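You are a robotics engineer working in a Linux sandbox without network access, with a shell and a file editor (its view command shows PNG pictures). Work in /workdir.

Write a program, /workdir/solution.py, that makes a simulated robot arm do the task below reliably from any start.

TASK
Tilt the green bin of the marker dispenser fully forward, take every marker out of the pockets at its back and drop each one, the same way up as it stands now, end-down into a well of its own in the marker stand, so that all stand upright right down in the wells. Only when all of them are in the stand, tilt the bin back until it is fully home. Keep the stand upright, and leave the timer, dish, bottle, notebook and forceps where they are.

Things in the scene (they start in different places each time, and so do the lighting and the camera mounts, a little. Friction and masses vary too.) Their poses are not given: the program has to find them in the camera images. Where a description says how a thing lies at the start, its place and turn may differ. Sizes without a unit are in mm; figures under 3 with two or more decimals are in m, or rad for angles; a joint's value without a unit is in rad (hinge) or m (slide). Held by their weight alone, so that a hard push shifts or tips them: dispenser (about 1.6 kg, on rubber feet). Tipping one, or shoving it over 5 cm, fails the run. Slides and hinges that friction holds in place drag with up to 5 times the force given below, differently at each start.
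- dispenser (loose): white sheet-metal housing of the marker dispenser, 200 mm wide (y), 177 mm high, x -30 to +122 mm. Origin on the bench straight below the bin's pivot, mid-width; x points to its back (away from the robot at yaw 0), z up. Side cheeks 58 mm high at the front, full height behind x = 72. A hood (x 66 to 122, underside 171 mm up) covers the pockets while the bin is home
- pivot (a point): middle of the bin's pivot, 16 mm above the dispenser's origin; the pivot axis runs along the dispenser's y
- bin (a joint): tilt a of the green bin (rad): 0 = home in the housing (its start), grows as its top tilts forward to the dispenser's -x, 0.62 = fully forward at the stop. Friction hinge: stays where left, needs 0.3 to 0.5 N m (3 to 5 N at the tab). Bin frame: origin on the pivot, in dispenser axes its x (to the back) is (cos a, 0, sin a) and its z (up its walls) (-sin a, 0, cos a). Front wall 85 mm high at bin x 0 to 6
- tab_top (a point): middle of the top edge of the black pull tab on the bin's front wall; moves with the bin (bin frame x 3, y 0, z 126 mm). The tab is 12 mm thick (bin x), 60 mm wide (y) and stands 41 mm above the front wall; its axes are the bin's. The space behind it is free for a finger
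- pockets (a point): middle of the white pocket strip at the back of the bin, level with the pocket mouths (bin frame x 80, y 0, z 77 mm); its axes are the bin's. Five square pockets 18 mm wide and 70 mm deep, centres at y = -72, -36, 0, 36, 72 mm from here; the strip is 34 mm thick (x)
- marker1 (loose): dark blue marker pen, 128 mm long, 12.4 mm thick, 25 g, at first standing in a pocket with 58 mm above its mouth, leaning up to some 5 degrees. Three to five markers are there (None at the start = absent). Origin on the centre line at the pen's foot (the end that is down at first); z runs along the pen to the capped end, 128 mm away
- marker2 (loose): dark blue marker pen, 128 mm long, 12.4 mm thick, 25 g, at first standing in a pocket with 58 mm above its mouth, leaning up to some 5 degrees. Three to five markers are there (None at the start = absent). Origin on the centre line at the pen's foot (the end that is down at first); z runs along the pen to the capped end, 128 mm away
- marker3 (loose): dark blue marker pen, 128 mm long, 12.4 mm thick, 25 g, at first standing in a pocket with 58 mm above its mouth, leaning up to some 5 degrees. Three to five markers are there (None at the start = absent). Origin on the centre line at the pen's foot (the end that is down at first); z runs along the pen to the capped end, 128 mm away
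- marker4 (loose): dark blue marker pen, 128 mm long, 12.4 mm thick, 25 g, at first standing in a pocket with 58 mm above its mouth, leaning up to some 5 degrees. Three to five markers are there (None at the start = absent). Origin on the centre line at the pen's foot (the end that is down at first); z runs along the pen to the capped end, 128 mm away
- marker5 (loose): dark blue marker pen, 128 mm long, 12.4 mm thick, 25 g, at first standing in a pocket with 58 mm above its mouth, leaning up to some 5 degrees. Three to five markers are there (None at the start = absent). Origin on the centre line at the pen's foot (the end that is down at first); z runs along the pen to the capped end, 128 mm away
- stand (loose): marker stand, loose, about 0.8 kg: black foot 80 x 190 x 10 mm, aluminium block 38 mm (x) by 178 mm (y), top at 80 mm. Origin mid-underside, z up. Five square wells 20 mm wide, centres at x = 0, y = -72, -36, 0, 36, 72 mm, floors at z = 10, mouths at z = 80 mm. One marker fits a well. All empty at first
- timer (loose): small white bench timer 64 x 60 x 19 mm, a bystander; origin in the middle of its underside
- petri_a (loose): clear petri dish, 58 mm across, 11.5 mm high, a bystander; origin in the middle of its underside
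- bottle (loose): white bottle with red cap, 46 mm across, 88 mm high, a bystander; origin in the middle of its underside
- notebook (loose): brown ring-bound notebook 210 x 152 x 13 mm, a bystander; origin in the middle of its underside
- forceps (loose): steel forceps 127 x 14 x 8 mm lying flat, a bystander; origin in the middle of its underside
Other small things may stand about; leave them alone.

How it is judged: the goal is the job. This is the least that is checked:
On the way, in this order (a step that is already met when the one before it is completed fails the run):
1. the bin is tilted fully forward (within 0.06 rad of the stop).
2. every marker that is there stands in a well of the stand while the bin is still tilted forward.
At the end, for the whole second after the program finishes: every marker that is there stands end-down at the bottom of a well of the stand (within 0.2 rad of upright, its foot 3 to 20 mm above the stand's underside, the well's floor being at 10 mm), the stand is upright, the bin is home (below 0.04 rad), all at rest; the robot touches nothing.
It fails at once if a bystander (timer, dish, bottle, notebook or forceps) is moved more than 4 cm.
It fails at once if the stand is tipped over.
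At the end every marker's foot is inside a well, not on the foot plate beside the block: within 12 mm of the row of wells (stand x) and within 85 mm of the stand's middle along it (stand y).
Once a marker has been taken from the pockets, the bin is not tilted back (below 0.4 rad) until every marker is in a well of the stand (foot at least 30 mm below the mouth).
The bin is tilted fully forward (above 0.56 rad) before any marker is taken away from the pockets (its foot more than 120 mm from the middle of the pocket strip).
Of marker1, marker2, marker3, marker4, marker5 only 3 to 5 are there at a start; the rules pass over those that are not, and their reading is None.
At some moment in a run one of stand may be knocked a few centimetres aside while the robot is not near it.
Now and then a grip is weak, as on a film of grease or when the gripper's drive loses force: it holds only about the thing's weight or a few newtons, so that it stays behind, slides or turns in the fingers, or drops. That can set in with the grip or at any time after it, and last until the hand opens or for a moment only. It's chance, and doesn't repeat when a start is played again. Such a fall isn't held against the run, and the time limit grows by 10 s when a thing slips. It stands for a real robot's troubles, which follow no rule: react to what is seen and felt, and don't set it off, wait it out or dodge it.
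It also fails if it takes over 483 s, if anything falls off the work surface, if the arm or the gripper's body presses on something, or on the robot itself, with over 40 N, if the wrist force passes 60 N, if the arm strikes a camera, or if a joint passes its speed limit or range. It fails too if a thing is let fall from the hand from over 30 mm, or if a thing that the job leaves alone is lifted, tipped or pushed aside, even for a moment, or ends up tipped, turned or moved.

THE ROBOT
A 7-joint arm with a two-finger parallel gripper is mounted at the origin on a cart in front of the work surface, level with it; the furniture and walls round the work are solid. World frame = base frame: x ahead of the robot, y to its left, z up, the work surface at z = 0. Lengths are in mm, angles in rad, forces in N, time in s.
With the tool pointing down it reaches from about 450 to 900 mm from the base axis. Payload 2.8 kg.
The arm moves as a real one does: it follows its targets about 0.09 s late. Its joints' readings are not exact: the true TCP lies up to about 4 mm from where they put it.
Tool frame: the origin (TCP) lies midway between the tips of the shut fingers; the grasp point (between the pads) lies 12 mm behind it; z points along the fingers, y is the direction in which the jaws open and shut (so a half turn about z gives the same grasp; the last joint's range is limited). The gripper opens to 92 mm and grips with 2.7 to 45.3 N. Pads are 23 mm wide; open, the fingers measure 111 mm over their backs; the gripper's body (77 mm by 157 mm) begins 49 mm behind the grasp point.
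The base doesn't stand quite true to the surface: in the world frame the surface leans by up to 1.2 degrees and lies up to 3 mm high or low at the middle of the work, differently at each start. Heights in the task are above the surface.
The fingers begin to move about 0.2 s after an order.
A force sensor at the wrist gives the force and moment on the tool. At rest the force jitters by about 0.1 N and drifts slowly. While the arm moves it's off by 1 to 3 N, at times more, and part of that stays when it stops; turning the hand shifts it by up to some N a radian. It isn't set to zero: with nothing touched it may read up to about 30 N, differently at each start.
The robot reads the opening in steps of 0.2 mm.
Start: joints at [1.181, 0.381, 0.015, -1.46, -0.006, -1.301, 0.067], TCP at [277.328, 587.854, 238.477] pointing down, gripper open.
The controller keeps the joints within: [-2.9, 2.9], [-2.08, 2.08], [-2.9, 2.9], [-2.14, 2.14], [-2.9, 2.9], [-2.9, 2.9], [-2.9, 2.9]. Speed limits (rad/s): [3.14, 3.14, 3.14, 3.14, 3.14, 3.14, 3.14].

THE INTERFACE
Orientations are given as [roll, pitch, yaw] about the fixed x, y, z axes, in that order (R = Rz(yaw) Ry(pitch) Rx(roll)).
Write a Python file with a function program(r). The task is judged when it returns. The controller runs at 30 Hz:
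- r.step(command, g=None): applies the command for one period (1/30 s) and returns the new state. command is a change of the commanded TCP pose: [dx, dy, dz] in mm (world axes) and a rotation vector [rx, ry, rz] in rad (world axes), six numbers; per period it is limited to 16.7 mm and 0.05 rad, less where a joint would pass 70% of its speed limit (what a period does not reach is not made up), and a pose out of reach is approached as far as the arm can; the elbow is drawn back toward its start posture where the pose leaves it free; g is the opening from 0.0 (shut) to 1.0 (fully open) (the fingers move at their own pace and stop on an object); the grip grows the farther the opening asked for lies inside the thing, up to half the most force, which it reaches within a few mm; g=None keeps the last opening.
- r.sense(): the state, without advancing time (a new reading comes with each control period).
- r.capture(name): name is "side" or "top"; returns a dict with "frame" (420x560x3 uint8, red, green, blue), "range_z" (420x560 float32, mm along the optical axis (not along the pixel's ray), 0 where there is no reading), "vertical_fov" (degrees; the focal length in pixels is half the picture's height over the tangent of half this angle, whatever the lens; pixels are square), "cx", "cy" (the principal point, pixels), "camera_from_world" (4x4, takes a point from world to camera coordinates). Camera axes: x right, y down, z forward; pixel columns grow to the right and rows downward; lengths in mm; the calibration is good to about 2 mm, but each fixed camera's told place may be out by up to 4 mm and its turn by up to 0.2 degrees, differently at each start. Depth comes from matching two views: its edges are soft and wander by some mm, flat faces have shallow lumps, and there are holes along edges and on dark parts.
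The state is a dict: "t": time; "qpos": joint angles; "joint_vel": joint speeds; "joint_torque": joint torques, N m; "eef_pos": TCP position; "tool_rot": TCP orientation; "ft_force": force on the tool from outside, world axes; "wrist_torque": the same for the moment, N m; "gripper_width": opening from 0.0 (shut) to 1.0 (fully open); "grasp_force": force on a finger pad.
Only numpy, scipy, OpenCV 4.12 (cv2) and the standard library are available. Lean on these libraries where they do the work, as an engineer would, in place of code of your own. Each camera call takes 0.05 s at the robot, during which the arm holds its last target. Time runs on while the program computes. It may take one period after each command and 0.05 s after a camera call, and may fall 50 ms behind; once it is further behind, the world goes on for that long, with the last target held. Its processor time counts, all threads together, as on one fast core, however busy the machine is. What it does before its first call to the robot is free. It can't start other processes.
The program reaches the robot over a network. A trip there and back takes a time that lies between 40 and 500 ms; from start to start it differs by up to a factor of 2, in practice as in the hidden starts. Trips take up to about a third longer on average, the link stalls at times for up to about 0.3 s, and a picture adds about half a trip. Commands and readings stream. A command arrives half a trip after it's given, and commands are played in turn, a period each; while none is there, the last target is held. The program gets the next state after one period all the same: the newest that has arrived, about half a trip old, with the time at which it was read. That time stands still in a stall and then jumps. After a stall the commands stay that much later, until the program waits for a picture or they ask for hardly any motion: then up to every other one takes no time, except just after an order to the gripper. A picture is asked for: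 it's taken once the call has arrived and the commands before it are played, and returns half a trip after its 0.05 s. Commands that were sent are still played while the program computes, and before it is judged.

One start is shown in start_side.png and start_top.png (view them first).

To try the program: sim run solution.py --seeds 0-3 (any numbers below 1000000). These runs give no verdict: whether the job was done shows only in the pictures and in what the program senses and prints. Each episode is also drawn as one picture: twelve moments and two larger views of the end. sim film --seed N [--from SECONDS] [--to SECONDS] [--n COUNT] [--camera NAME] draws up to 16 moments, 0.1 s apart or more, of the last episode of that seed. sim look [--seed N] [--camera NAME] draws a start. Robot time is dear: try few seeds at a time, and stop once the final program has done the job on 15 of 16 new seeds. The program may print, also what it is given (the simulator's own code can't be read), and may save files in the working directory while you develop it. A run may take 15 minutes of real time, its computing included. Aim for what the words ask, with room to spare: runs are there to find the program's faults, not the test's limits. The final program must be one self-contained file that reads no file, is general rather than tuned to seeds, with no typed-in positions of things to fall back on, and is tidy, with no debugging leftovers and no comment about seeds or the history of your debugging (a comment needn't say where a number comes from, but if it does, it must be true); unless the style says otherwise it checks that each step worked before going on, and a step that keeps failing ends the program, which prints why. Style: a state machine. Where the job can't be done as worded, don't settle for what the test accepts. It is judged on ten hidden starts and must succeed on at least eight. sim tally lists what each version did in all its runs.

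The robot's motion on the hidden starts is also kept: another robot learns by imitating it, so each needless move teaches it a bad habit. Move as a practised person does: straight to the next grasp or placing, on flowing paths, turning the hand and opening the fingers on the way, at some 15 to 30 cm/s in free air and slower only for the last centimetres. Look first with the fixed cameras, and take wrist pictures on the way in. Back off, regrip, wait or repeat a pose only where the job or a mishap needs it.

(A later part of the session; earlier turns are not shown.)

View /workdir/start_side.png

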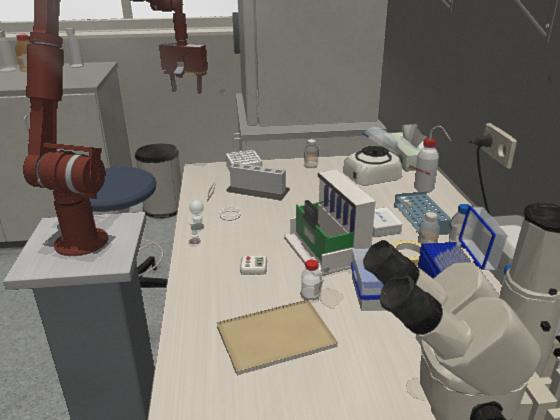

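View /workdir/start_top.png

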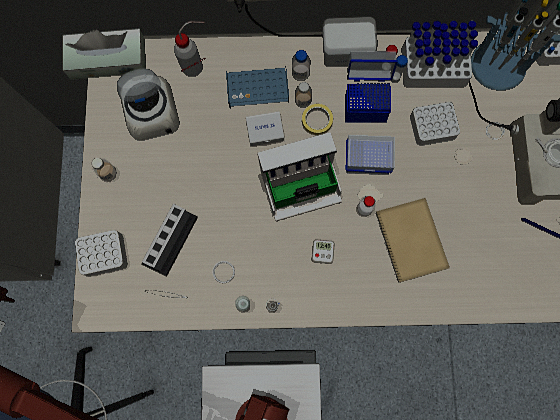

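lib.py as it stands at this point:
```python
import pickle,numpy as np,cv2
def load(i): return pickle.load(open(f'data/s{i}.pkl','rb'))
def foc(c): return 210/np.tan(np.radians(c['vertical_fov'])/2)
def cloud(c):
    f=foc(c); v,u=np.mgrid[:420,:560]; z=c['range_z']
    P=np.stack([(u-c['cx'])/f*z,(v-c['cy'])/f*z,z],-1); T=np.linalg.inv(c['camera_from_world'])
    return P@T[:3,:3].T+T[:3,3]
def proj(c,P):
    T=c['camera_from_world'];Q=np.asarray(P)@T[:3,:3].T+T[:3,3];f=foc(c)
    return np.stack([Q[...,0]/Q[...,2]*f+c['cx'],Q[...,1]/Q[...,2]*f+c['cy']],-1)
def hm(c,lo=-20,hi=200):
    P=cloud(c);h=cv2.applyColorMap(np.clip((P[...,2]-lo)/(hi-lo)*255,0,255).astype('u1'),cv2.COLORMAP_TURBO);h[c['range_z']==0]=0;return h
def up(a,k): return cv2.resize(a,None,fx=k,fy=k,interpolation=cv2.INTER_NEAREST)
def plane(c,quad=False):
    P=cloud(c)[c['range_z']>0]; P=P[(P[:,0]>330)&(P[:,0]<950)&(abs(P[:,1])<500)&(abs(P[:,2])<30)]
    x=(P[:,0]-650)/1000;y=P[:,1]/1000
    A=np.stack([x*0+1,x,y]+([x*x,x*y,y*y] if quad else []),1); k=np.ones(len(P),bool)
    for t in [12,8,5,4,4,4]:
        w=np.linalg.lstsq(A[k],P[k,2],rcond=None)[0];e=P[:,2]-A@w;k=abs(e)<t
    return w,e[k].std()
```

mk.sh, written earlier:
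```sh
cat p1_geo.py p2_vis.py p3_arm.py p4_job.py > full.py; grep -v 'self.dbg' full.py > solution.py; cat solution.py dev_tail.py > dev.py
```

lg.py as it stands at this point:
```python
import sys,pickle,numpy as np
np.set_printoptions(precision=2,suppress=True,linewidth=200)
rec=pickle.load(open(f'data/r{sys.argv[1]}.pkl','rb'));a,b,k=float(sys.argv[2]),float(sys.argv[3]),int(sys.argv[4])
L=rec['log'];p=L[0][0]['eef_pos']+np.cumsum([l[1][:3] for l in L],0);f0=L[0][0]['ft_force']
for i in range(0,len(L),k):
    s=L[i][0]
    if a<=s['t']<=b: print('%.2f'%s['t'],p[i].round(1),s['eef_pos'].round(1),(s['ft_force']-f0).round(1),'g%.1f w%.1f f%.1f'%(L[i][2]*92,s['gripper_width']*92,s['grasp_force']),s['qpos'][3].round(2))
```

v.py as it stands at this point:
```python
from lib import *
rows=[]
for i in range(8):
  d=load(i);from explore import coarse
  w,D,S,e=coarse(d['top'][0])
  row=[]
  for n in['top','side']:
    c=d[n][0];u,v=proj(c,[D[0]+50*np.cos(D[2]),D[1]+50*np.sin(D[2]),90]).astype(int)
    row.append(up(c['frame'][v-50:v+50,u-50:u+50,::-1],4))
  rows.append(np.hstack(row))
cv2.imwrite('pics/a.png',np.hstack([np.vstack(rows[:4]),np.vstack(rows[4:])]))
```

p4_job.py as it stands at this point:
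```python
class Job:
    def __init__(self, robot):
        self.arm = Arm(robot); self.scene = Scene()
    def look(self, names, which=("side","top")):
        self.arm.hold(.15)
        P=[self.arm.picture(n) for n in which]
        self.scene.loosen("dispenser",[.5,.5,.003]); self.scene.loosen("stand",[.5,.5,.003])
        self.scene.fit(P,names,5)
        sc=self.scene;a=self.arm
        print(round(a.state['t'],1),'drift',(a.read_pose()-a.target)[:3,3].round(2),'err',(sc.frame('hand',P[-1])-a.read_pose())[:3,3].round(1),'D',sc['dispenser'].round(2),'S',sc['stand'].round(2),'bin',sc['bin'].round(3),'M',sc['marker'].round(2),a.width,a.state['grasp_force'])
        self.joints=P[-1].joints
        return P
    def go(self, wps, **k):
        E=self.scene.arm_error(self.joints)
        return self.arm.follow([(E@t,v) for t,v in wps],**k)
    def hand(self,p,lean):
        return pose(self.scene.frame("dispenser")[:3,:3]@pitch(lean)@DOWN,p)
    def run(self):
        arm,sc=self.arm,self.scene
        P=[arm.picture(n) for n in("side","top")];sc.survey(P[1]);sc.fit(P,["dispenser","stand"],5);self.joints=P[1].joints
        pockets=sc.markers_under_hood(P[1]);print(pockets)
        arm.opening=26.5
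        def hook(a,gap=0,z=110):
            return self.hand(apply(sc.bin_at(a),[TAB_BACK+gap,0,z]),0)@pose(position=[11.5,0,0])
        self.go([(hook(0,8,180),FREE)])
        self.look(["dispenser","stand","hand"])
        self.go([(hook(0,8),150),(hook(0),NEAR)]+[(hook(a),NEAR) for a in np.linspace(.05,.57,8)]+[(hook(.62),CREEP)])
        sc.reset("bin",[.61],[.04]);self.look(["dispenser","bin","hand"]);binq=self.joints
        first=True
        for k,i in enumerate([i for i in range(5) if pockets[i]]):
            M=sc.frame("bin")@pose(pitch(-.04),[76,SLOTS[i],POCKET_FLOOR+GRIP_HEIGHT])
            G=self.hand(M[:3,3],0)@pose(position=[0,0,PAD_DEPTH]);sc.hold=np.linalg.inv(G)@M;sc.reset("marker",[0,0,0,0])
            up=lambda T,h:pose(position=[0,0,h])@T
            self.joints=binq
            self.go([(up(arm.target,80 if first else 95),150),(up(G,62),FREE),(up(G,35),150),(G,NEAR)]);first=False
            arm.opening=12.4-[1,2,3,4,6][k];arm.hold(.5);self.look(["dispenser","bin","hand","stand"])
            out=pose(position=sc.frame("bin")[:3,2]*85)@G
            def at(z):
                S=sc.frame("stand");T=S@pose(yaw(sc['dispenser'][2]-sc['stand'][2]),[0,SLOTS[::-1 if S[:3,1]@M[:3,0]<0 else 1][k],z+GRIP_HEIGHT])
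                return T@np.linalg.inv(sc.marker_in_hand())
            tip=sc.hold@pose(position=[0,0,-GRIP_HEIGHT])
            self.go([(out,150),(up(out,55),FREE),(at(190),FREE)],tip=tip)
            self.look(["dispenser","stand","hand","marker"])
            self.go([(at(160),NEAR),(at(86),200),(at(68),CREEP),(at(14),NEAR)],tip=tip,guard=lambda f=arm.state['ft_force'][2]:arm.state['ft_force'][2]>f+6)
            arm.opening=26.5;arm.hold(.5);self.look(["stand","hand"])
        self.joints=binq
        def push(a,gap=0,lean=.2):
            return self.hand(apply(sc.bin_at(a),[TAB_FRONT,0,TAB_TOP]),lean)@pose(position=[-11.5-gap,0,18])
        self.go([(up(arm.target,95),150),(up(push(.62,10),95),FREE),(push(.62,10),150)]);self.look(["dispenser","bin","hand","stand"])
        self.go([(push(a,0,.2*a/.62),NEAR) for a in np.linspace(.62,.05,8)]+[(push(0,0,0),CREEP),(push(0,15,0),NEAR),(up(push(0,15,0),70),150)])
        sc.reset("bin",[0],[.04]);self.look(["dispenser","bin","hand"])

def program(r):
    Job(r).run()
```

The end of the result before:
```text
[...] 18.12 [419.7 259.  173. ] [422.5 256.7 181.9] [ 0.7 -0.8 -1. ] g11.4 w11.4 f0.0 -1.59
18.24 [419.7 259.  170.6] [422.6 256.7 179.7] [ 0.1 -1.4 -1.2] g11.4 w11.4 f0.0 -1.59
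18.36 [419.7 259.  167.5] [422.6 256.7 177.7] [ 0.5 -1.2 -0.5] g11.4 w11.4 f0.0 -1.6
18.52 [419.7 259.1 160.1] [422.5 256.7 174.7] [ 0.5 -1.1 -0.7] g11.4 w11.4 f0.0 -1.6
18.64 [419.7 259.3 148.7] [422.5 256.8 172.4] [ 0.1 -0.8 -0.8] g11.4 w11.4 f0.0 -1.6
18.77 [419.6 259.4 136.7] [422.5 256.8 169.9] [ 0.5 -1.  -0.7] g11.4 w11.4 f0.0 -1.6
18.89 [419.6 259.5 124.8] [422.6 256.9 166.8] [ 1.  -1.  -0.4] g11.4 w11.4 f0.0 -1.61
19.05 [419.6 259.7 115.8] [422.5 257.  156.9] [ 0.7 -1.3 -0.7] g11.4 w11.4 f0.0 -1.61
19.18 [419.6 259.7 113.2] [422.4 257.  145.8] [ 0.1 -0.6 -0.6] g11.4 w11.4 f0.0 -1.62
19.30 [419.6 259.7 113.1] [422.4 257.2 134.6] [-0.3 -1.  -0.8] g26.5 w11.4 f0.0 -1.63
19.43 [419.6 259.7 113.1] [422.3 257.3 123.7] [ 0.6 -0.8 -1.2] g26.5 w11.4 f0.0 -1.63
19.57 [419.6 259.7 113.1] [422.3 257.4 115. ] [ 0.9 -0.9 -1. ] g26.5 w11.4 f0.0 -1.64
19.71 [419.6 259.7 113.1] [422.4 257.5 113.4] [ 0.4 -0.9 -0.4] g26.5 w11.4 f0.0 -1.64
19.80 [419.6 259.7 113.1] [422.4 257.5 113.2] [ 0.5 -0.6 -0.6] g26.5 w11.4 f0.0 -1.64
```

```bash
cd /workdir; cat > sh.py <<'E'
import sys;from lib import *
rec=pickle.load(open(f'data/r{sys.argv[1]}.pkl','rb'));h=int(sys.argv[2]);k=int(sys.argv[3]);ims=[]
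for i in map(int,sys.argv[4:]):
    n,c,s,_=rec['pics'][i];u,v=proj(c,s['eef_pos']-[0,0,20]).astype(int)
    im=up(cv2.copyMakeBorder(c['frame'][...,::-1],h,h,h,h,0)[v:v+2*h,u:u+2*h],k).copy();cv2.putText(im,'%d %.1f'%(i,s['t']),(5,20),0,.7,(0,255,255),2);ims.append(im)
w=max(1,1800//(2*h*k));w=min(w,len(ims))
while len(ims)%w: ims.append(ims[0]*0)
cv2.imwrite('pics/a.png',np.vstack([np.hstack(ims[i:i+w]) for i in range(0,len(ims),w)]))
E
python3 sh.py 1402 60 5 2 4 6 3 5 7; sim film --seed 0 --from 6.3 --to 10.3 --n 12 --camera side
```

View /workdir/pics/a.png

```text
picture: /workdir/pics/part_0_0.png
```

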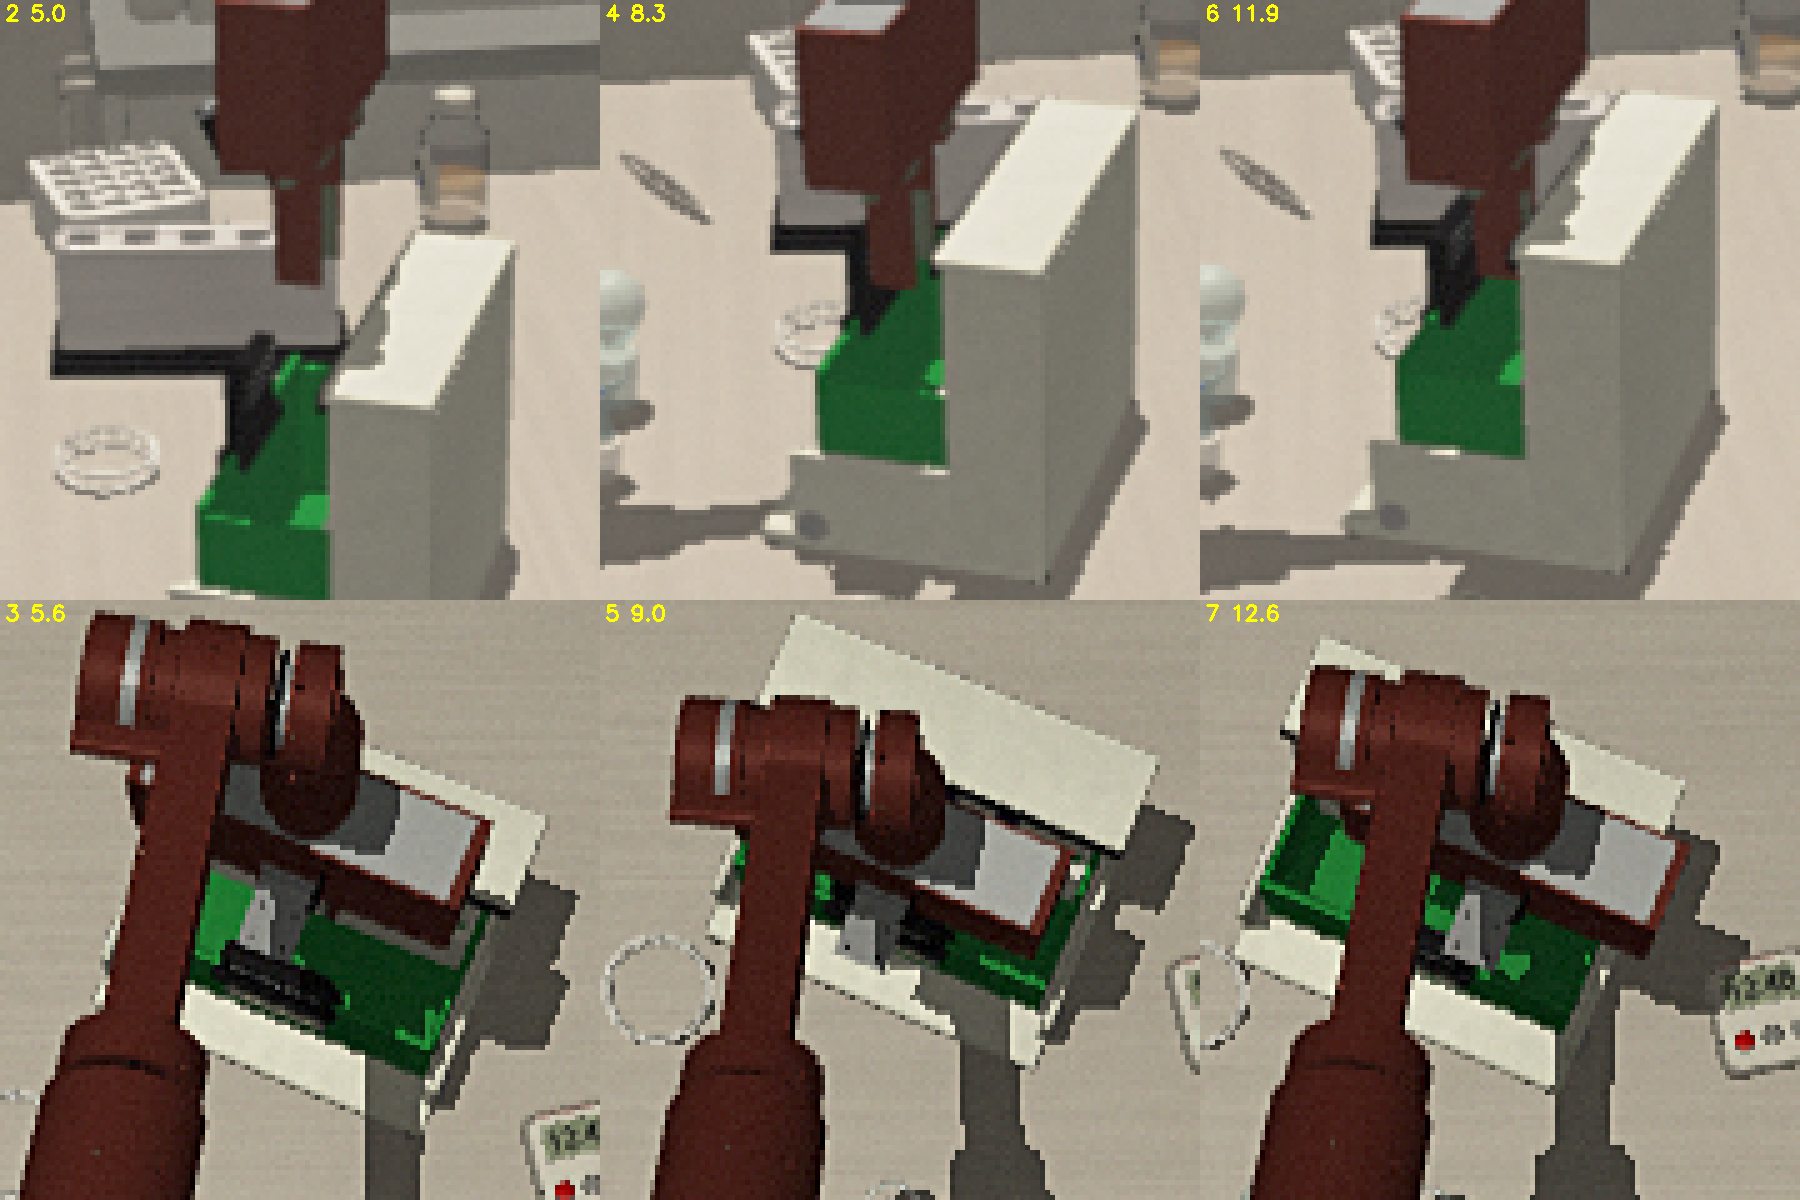

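```bash
cd /workdir; cp p4_job.py p4_naive.py; python3 - <<'E'
s=open('p4_job.py').read()
a=s.index("        arm.opening=26.5\n");b=s.index("def program")
s=s[:a]+'''        arm.opening=80
        def grip(a,z=113):
            return self.hand(apply(sc.bin_at(a),[3,0,z]),.15*a/.62)@pose(position=[0,0,12])
        self.go([(grip(0,190),FREE)])
        self.look(["dispenser","stand","hand"]);arm.target=arm.read_pose()
        self.go([(grip(0),120)]);arm.hold(.7);f0=arm.state['ft_force'].copy()
        arm.opening=50;arm.hold(.9)
        E=sc.arm_error(self.joints);D=sc.bin_at(0);Di=np.linalg.inv(D)
        off=0.;n=0
        def tick(a,R):
            nonlocal off,n
            p=apply(Di@np.linalg.inv(E)@arm.read_pose(),[0,0,-12]);F=-D[:3,:3].T@(arm.state['ft_force']-f0)
            rad=-(F[0]*p[0]+F[2]*p[2])/np.hypot(p[0],p[2])
            off=np.clip(off+np.clip(R-rad,-12,12)*.6/30,-10,30)
            arm.step(E@grip(a,113-off));n+=1
            if n%12==0: print('%.1f cmd %.2f off %.1f ang %.2f r %.1f y %.1f H %.1f Fy %.1f V %.1f tau %.2f'%(arm.state['t'],a,off,np.arctan2(-p[0]+3,p[2]),np.hypot(p[0],p[2]),p[1],F[0],F[1],-F[2],(p[0]*F[2]-p[2]*F[0])/1000))
        for i in range(50): tick(0,24)
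        for a in np.linspace(0,.66,100): tick(a,24 if a<.3 else 12)
        for i in range(15): tick(.66,10)
        sc.reset("bin",[.6],[.06]);sc.loosen("dispenser",[5,5,.03]);self.look(["dispenser","bin","hand"])
        for a in np.linspace(.66,.3,60): tick(a,0)
        arm.opening=80;arm.hold(.6)
        sc.reset("bin",[.4],[.06]);sc.loosen("dispenser",[5,5,.03]);self.look(["dispenser"])

'''+s[b:]
open('p4_job.py','w').write(s)
E
sh mk.sh; sim run dev.py --seeds 0-2
```

```text
seed 0: ran (20.7 s, 0.26 s of it while the program computed)
  peaks (forces smoothed over 0.04 s; joint_speed as a share of its limit): {'wrist_N': 33.81, 'joint_speed': 0.17}
  printed:
    [False  True  True  True False]
    5.5 drift [ 2.64 -2.23  0.1 ] err [ 0.5 -0.   0.2] D [ 5.0073e+02 -4.9040e+01 -3.9000e-01] S [499.78 252.59   1.47] bin [0.] M [0. 0. 0. 0.] 79.96405328674383 0.0
    8.6 cmd 0.00 off 2.9 ang -0.00 r 113.2 y -0.1 H -0.1 Fy 0.4 V 0.4 tau 0.01
    9.0 cmd 0.00 off 5.8 ang -0.00 r 113.1 y -0.0 H 2.0 Fy 0.7 V 9.2 tau -0.26
    9.4 cmd 0.00 off 7.7 ang -0.00 r 112.9 y -0.1 H 7.1 Fy 0.9 V 20.3 tau -0.87
    9.8 cmd 0.00 off 7.3 ang -0.00 r 112.8 y -0.1 H 11.9 Fy 1.2 V 29.7 tau -1.43
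    10.2 cmd 0.06 off 5.7 ang -0.00 r 112.8 y -0.1 H 12.2 Fy 1.2 V 30.6 tau -1.48
    10.6 cmd 0.14 off 5.2 ang -0.00 r 113.0 y -0.1 H 2.2 Fy 0.4 V 18.4 tau -0.30
    11.0 cmd 0.22 off 7.7 ang 0.02 r 113.0 y -0.7 H -8.6 Fy -1.2 V 8.0 tau 0.97
    11.4 cmd 0.30 off 10.4 ang 0.06 r 113.0 y -1.1 H -10.3 Fy -0.6 V 12.0 tau 1.21
    11.8 cmd 0.38 off 9.4 ang 0.08 r 112.9 y -1.4 H -13.7 Fy -1.5 V 20.4 tau 1.67
    12.2 cmd 0.46 off 6.9 ang 0.13 r 112.8 y -1.4 H -12.9 Fy -0.3 V 26.0 tau 1.75
    12.6 cmd 0.54 off 4.1 ang 0.21 r 112.7 y -1.5 H -10.8 Fy -0.7 V 27.0 tau 1.76
    13.0 cmd 0.62 off 1.3 ang 0.31 r 112.8 y -1.6 H -9.2 Fy -0.3 V 26.0 tau 1.82
    13.4 cmd 0.66 off -1.1 ang 0.41 r 113.2 y -1.7 H -6.8 Fy -1.5 V 24.5 tau 1.76
    15.1 drift [11.93 -6.98  6.36] err [0.6 0.2 0.3] D [ 4.9207e+02 -4.6340e+01 -3.9000e-01] S [499.56 252.74   1.47] bin [0.393] M [0. 0. 0. 0.] 60.091329984712814 22.65099048614502
    15.3 cmd 0.65 off -3.1 ang 0.53 r 114.2 y -1.8 H -10.3 Fy -0.9 V 10.2 tau 1.59
    15.7 cmd 0.57 off -3.8 ang 0.55 r 115.0 y -2.0 H -15.9 Fy -0.3 V 4.4 tau 1.83
    16.1 cmd 0.50 off -3.8 ang 0.61 r 119.9 y -2.9 H -5.1 Fy 1.4 V -0.1 tau 0.50
    16.5 cmd 0.43 off -2.6 ang 0.61 r 120.9 y -2.3 H -0.9 Fy 1.4 V -5.3 tau -0.27
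    16.9 cmd 0.35 off -2.1 ang 0.55 r 121.2 y -1.8 H 4.3 Fy 1.2 V -3.4 tau -0.66
    19.2 drift [0.17 0.03 0.06] err [0.6 0.2 0.4] D [ 4.9743e+02 -4.6630e+01 -3.8000e-01] S [499.54 252.8    1.47] bin [0.4] M [0. 0. 0. 0.] 79.96405328674383 0.0
    saved data/r1504.pkl
seed 1: ran (19.13 s, 0.23 s of it while the program computed)
  peaks (forces smoothed over 0.04 s; joint_speed as a share of its limit): {'wrist_N': 29.65, 'joint_speed': 0.14}
  printed:
    [ True  True False  True  True]
    4.5 drift [ 2.96 -1.81 -0.24] err [ 0.1  1.  -0.1] D [5.2259e+02 1.1981e+02 1.8000e-01] S [ 668.76 -145.62   -1.31] bin [0.] M [0. 0. 0. 0.] 79.96405328674383 0.0
    7.5 cmd 0.00 off 2.9 ang 0.00 r 113.5 y -0.3 H -0.4 Fy 0.4 V 0.4 tau 0.04
    8.0 cmd 0.00 off 5.8 ang 0.00 r 113.4 y -0.3 H 2.1 Fy 0.6 V 10.7 tau -0.27
    8.4 cmd 0.00 off 7.7 ang -0.00 r 113.3 y -0.3 H 6.9 Fy 0.0 V 20.6 tau -0.84
    8.8 cmd 0.00 off 7.6 ang -0.00 r 113.2 y -0.4 H 10.3 Fy -0.9 V 27.3 tau -1.25
    9.2 cmd 0.06 off 6.8 ang -0.00 r 113.2 y -0.3 H 10.5 Fy -1.1 V 26.8 tau -1.27
    9.6 cmd 0.14 off 7.3 ang 0.00 r 113.3 y -0.3 H -0.7 Fy 0.1 V 17.0 tau 0.03
    10.0 cmd 0.22 off 10.0 ang 0.02 r 113.3 y -0.3 H -9.1 Fy -0.2 V 10.0 tau 1.03
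    10.4 cmd 0.30 off 11.9 ang 0.07 r 113.0 y -0.3 H -8.5 Fy 0.1 V 19.4 tau 1.05
    10.8 cmd 0.38 off 9.3 ang 0.12 r 112.3 y -0.4 H -6.6 Fy 0.1 V 27.2 tau 1.03
    11.2 cmd 0.46 off 6.6 ang 0.22 r 111.3 y -0.4 H -5.0 Fy -0.3 V 22.8 tau 1.03
    11.6 cmd 0.54 off 5.1 ang 0.33 r 110.9 y -0.6 H -4.3 Fy 0.3 V 17.6 tau 1.03
    12.0 cmd 0.62 off 4.6 ang 0.42 r 110.7 y -0.6 H -3.3 Fy 0.0 V 16.7 tau 1.06
    12.4 cmd 0.66 off 4.2 ang 0.52 r 110.7 y -0.6 H -3.1 Fy 0.3 V 13.2 tau 1.00
    13.8 drift [6.4  0.42 6.16] err [0.2 1.3 0.2] D [5.2256e+02 1.2012e+02 1.8000e-01] S [ 668.58 -145.34   -1.31] bin [0.544] M [0. 0. 0. 0.] 60.091329984712814 22.64987736940384
    14.0 cmd 0.65 off 3.5 ang 0.58 r 110.8 y -0.7 H -1.7 Fy -0.3 V 13.7 tau 0.96
    14.4 cmd 0.57 off 1.0 ang 0.58 r 110.8 y -0.7 H -2.3 Fy -0.1 V 12.2 tau 0.93
    14.8 cmd 0.50 off 1.2 ang 0.58 r 111.2 y -0.6 H -4.3 Fy 0.4 V -6.4 tau 0.03
    15.2 cmd 0.43 off 2.7 ang 0.55 r 113.4 y -0.4 H 0.5 Fy 1.4 V -6.3 tau -0.41
    15.5 cmd 0.35 off 3.5 ang 0.44 r 111.9 y 0.2 H 2.9 Fy 0.2 V -5.0 tau -0.52
    17.7 drift [ 0.08 -0.2   0.45] err [0.3 1.4 0.3] D [5.2191e+02 1.2050e+02 1.8000e-01] S [ 668.59 -145.28   -1.31] bin [0.4] M [0. 0. 0. 0.] 79.96405328674383 0.0
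    saved data/r1506.pkl
seed 2: ran (20.52 s, 0.25 s of it while the program computed)
  peaks (forces smoothed over 0.04 s; joint_speed as a share of its limit): {'wrist_N': 31.69, 'joint_speed': 0.2}
  printed:
    [ True False False  True  True]
    5.5 drift [ 1.29 -0.66  0.21] err [ 1.1 -0.5  1.2] D [ 4.9778e+02 -1.4631e+02 -2.7000e-01] S [502.69 146.07  -1.54] bin [0.] M [0. 0. 0. 0.] 79.96405328674383 0.0
    8.7 cmd 0.00 off 2.9 ang -0.00 r 113.1 y -0.5 H -0.3 Fy 0.7 V -0.3 tau 0.03
    9.1 cmd 0.00 off 5.8 ang -0.00 r 113.0 y -0.5 H 1.5 Fy 0.1 V 9.0 tau -0.20
    9.5 cmd 0.00 off 7.8 ang -0.00 r 112.8 y -0.5 H 7.0 Fy -1.0 V 20.9 tau -0.86
    9.8 cmd 0.00 off 7.5 ang -0.00 r 112.7 y -0.5 H 10.7 Fy -2.0 V 29.0 tau -1.30
    10.3 cmd 0.06 off 6.3 ang -0.00 r 112.7 y -0.5 H 11.0 Fy -2.0 V 28.7 tau -1.33
    10.7 cmd 0.14 off 6.2 ang -0.00 r 112.8 y -0.4 H 1.9 Fy 0.0 V 18.7 tau -0.27
    11.1 cmd 0.22 off 8.6 ang 0.01 r 113.0 y -0.4 H -10.7 Fy 0.8 V 5.8 tau 1.19
    11.5 cmd 0.30 off 11.3 ang 0.05 r 112.9 y -0.3 H -12.9 Fy 0.5 V 11.6 tau 1.48
    11.9 cmd 0.38 off 10.4 ang 0.07 r 112.7 y -0.3 H -15.1 Fy 0.4 V 21.8 tau 1.81
    12.3 cmd 0.46 off 7.7 ang 0.13 r 112.5 y -0.3 H -14.3 Fy 0.5 V 26.9 tau 1.91
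    12.6 cmd 0.54 off 4.8 ang 0.21 r 112.4 y -0.3 H -11.4 Fy 0.5 V 27.9 tau 1.84
    13.1 cmd 0.62 off 2.0 ang 0.32 r 112.4 y -0.4 H -9.2 Fy 0.1 V 26.6 tau 1.85
    13.4 cmd 0.66 off -0.3 ang 0.42 r 112.8 y -0.4 H -7.3 Fy 0.5 V 23.9 tau 1.80
    15.1 drift [12.12 -4.01  6.48] err [ 2.2 -0.4  1.9] D [ 4.9212e+02 -1.4320e+02 -2.7000e-01] S [502.74 146.11  -1.54] bin [0.431] M [0. 0. 0. 0.] 60.091329984712814 22.637615203857422
    15.2 cmd 0.65 off -1.9 ang 0.53 r 113.6 y -0.4 H -11.0 Fy 0.4 V 9.7 tau 1.63
    15.6 cmd 0.57 off -2.4 ang 0.58 r 116.6 y -0.2 H -8.5 Fy 1.1 V 8.3 tau 1.35
    16.0 cmd 0.50 off -1.6 ang 0.59 r 117.9 y 0.0 H -7.0 Fy 0.8 V -2.7 tau 0.52
    16.4 cmd 0.43 off -0.3 ang 0.58 r 118.3 y 0.1 H 0.5 Fy 0.9 V -4.1 tau -0.31
    16.8 cmd 0.35 off -0.1 ang 0.53 r 118.2 y 1.3 H 5.7 Fy 1.6 V -3.1 tau -0.77
    19.0 drift [ 0.06 -0.23  0.13] err [ 2.2 -0.4  2.1] D [ 4.9666e+02 -1.4295e+02 -2.8000e-01] S [502.72 146.18  -1.54] bin [0.4] M [0. 0. 0. 0.] 79.96405328674383 0.0
    saved data/r1509.pkl
seed 0 drawn, picture: /workdir/pics/film_13_0.png
seed 1 drawn, picture: /workdir/pics/film_13_1.png
seed 2 drawn, picture: /workdir/pics/film_13_2.png
3 run
```

```bash
cd /workdir; cat > t4.py <<'E'
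from full import *
import pickle
from scipy.optimize import nnls
np.set_printoptions(precision=2,suppress=True,linewidth=200)
def jac(q):
    T=forward_kinematics(q);J=np.zeros((6,7))
    for i in range(7):
        d=np.zeros(7);d[i]=1e-5;U=forward_kinematics(q+d);J[:3,i]=(U-T)[:3,3]/1e-5;J[3:,i]=Rotation.from_matrix(U[:3,:3]@T[:3,:3].T).as_rotvec()/1e-5
    return J
AA=[];BB=[]
for f in [1504,1506,1509]:
    rec=pickle.load(open(f'data/r{f}.pkl','rb'));L=rec['log'];i0=rec['pics'][3][3];i1=rec['pics'][4][3];s0=rec['pics'][3][2]
    p=s0['eef_pos'].copy();R=Rotation.from_euler('xyz',s0['tool_rot']);C=[]
    for s,c,g in L[i0:i1]:
        p=p+c[:3];R=Rotation.from_rotvec(c[3:])*R;C.append((p,R))
    S=[l[0] for l in L[i0:i1]];k0=[l[2] for l in L[i0:i1]].index(50/92);f0=S[k0]['ft_force'];t0=S[k0]['wrist_torque'];best=None
    Js=[jac(s['qpos']) for s in S]
    for lag in range(6,18):
        A=[];B=[]
        for i in range(k0+25,len(S),2):
            s=S[i];J=Js[i];F=s['ft_force']-f0;Rs=Rotation.from_euler('xyz',s['tool_rot'])
            W=np.r_[F,np.cross(-12*Rs.as_matrix()[:,2],F)];w=np.array([1,1,1,200,200,200])
            A.append(w[:,None]*J*(J.T@W));B.append(w*np.r_[s['eef_pos']-C[i-lag][0],(Rs*C[i-lag][1].inv()).as_rotvec()])
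        A=np.vstack(A);B=np.concatenate(B);x,e=nnls(A*1e-6,B)
        if best is None or e<best[0]: best=(e,lag,x,A,B)
    e,lag,x,A,B=best;print(lag,x,e/np.sqrt(len(B)));AA.append(A);BB.append(B)
    print(np.c_[B.reshape(-1,6),(A@x*1e-6).reshape(-1,6)][::8])
    J=Js[k0];print((J*x*1e-6)[:3]@J[:3].T)
print(nnls(np.vstack(AA)*1e-6,np.concatenate(BB)))
E
python3 t4.py; python3 - <<'E'
import subprocess
subprocess.run("python3 sh.py 1504 60 5 4 6 5 7",shell=True)
E
```

View /workdir/pics/a.png

```text
16 [2.86e+00 5.89e-01 2.45e+00 1.51e+00 1.02e+01 4.86e+00 3.16e+12] 0.8330377081059117
[[  0.09  -0.07   0.15  -0.03  -0.04  -0.01   0.16  -0.38   0.18  -0.1   -0.1   -0.03]
 [  0.09  -0.09   0.15  -0.03  -0.     0.     0.25  -1.29   0.54  -0.32  -0.17  -0.13]
 [  0.11  -0.13   3.53   0.06   0.02   0.03   1.05  -1.3    4.74  -0.3   -0.44   0.07]
 [  0.16  -0.22   7.02   0.08  -0.18   0.04   0.37  -0.34   7.32   0.02   0.03   0.26]
 [  0.16  -0.24   7.18   0.05  -0.27   0.04   0.44  -0.2    7.15   0.03  -0.     0.27]
 [  8.01  -3.55   5.37  -1.35  -4.27   0.05  10.74  -2.32   6.4   -1.23  -5.33   0.54]
 [ 11.88  -6.25   7.65  -2.13  -5.99   0.71  12.5   -7.05   8.27  -2.47  -6.36   0.11]
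 [ 18.63  -9.43  13.38  -2.88  -9.46   0.52  19.91  -9.8   13.88  -3.55 -10.02   0.31]
 [ 18.3   -9.34  14.    -2.58  -9.36   0.27  18.05  -9.98  13.67  -3.42  -9.02   0.11]
 [ 16.48  -8.7   12.42  -2.26  -8.41   0.14  15.42  -8.38  11.81  -2.83  -7.57   0.07]
 [ 14.05  -7.82  10.49  -1.75  -7.13  -0.26  12.53  -3.79   9.59  -1.44  -5.91   0.37]]
[[ 0.95  0.18  0.34]
 [ 0.18  2.02 -0.15]
 [ 0.34 -0.15  0.39]]
13 [0.00e+00 6.93e-01 4.59e-01 1.44e+00 7.64e+00 5.66e+00 8.87e+12] 0.6438201766046456
[[ 0.06 -0.31  0.52  0.06 -0.16 -0.1   0.47 -0.15  0.28 -0.09 -0.24  0.08]
 [ 0.06 -0.31  0.96  0.03 -0.07 -0.08  1.31 -0.2   1.31 -0.12 -0.68  0.19]
 [ 0.15 -0.3   4.61  0.08 -0.18 -0.08  1.8  -0.36  5.69 -0.13 -0.86  0.32]
 [ 0.27 -0.33  7.74  0.18 -0.44 -0.08  0.68 -0.34  8.42 -0.04 -0.22  0.22]
 [ 0.25 -0.32  7.65  0.19 -0.52 -0.08  1.04 -0.2   8.03  0.01 -0.43  0.2 ]
 [ 9.96  1.48  7.1   0.92 -5.33 -0.02 10.99  1.91  7.04  0.8  -5.78  0.62]
 [13.9   2.15 10.71  1.07 -7.14  0.45 14.67  2.32 11.09  0.97 -7.66  0.89]
 [14.92  2.27 13.38  1.07 -7.74  0.74 14.44  2.07 12.69  0.86 -7.43  0.91]
 [11.38  1.49  9.64  0.52 -5.98  0.91 10.37  1.52  8.73  0.63 -5.25  0.68]
 [ 8.87  0.97  7.19  0.24 -4.68  0.87  8.02  1.06  7.02  0.42 -3.96  0.59]
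 [ 6.78  0.5   6.51  0.19 -4.19  0.72  5.93  0.97  5.28  0.39 -2.86  0.39]]
[[0.94 0.09 0.35]
 [0.09 0.64 0.04]
 [0.35 0.04 0.43]]
15 [0.05 0.58 1.12 1.55 4.83 5.12 0.  ] 0.5761650659246296
[[ -0.08  -0.48   0.03  -0.12   0.     0.01   0.09  -0.22   0.03  -0.09  -0.06   0.01]
 [ -0.1   -0.45   0.01  -0.08   0.06   0.03   0.54  -0.59   0.78  -0.23  -0.29   0.03]
 [ -0.1   -0.54   3.66  -0.24   0.1    0.04   0.96  -1.36   4.82  -0.28  -0.42   0.03]
 [ -0.02  -0.64   7.08  -0.19  -0.2    0.03   0.69  -0.75   7.54   0.16  -0.16  -0.01]
 [ -0.02  -0.65   7.25  -0.22  -0.28   0.03   0.49  -0.63   7.09   0.17  -0.06  -0.02]
 [  8.91  -3.11   6.07  -1.71  -4.68  -0.    11.08  -3.43   6.86  -1.85  -5.48   0.37]
 [ 14.63  -4.62   8.83  -2.4   -7.14   0.11  15.62  -4.54   9.18  -2.5   -7.7    0.52]
 [ 20.82  -6.45  14.35  -3.32 -10.13   0.24  21.96  -6.72  14.81  -3.52 -10.76   0.74]
 [ 20.61  -6.44  14.8   -3.35  -9.98   0.58  20.07  -6.69  14.37  -3.35  -9.74   0.72]
 [ 17.51  -5.58  12.72  -2.92  -8.44   0.51  16.33  -5.32  12.14  -2.59  -7.76   0.61]
 [ 14.69  -4.78  10.48  -2.48  -7.03   0.36  12.34  -4.13   9.48  -1.94  -5.71   0.49]]
[[ 0.96 -0.04  0.34]
 [-0.04  0.64 -0.14]
 [ 0.34 -0.14  0.39]]
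(array([3.38e+00, 6.10e-01, 2.12e+00, 1.52e+00, 7.28e+00, 5.13e+00, 1.04e+13]), 31.468813612746587)
```

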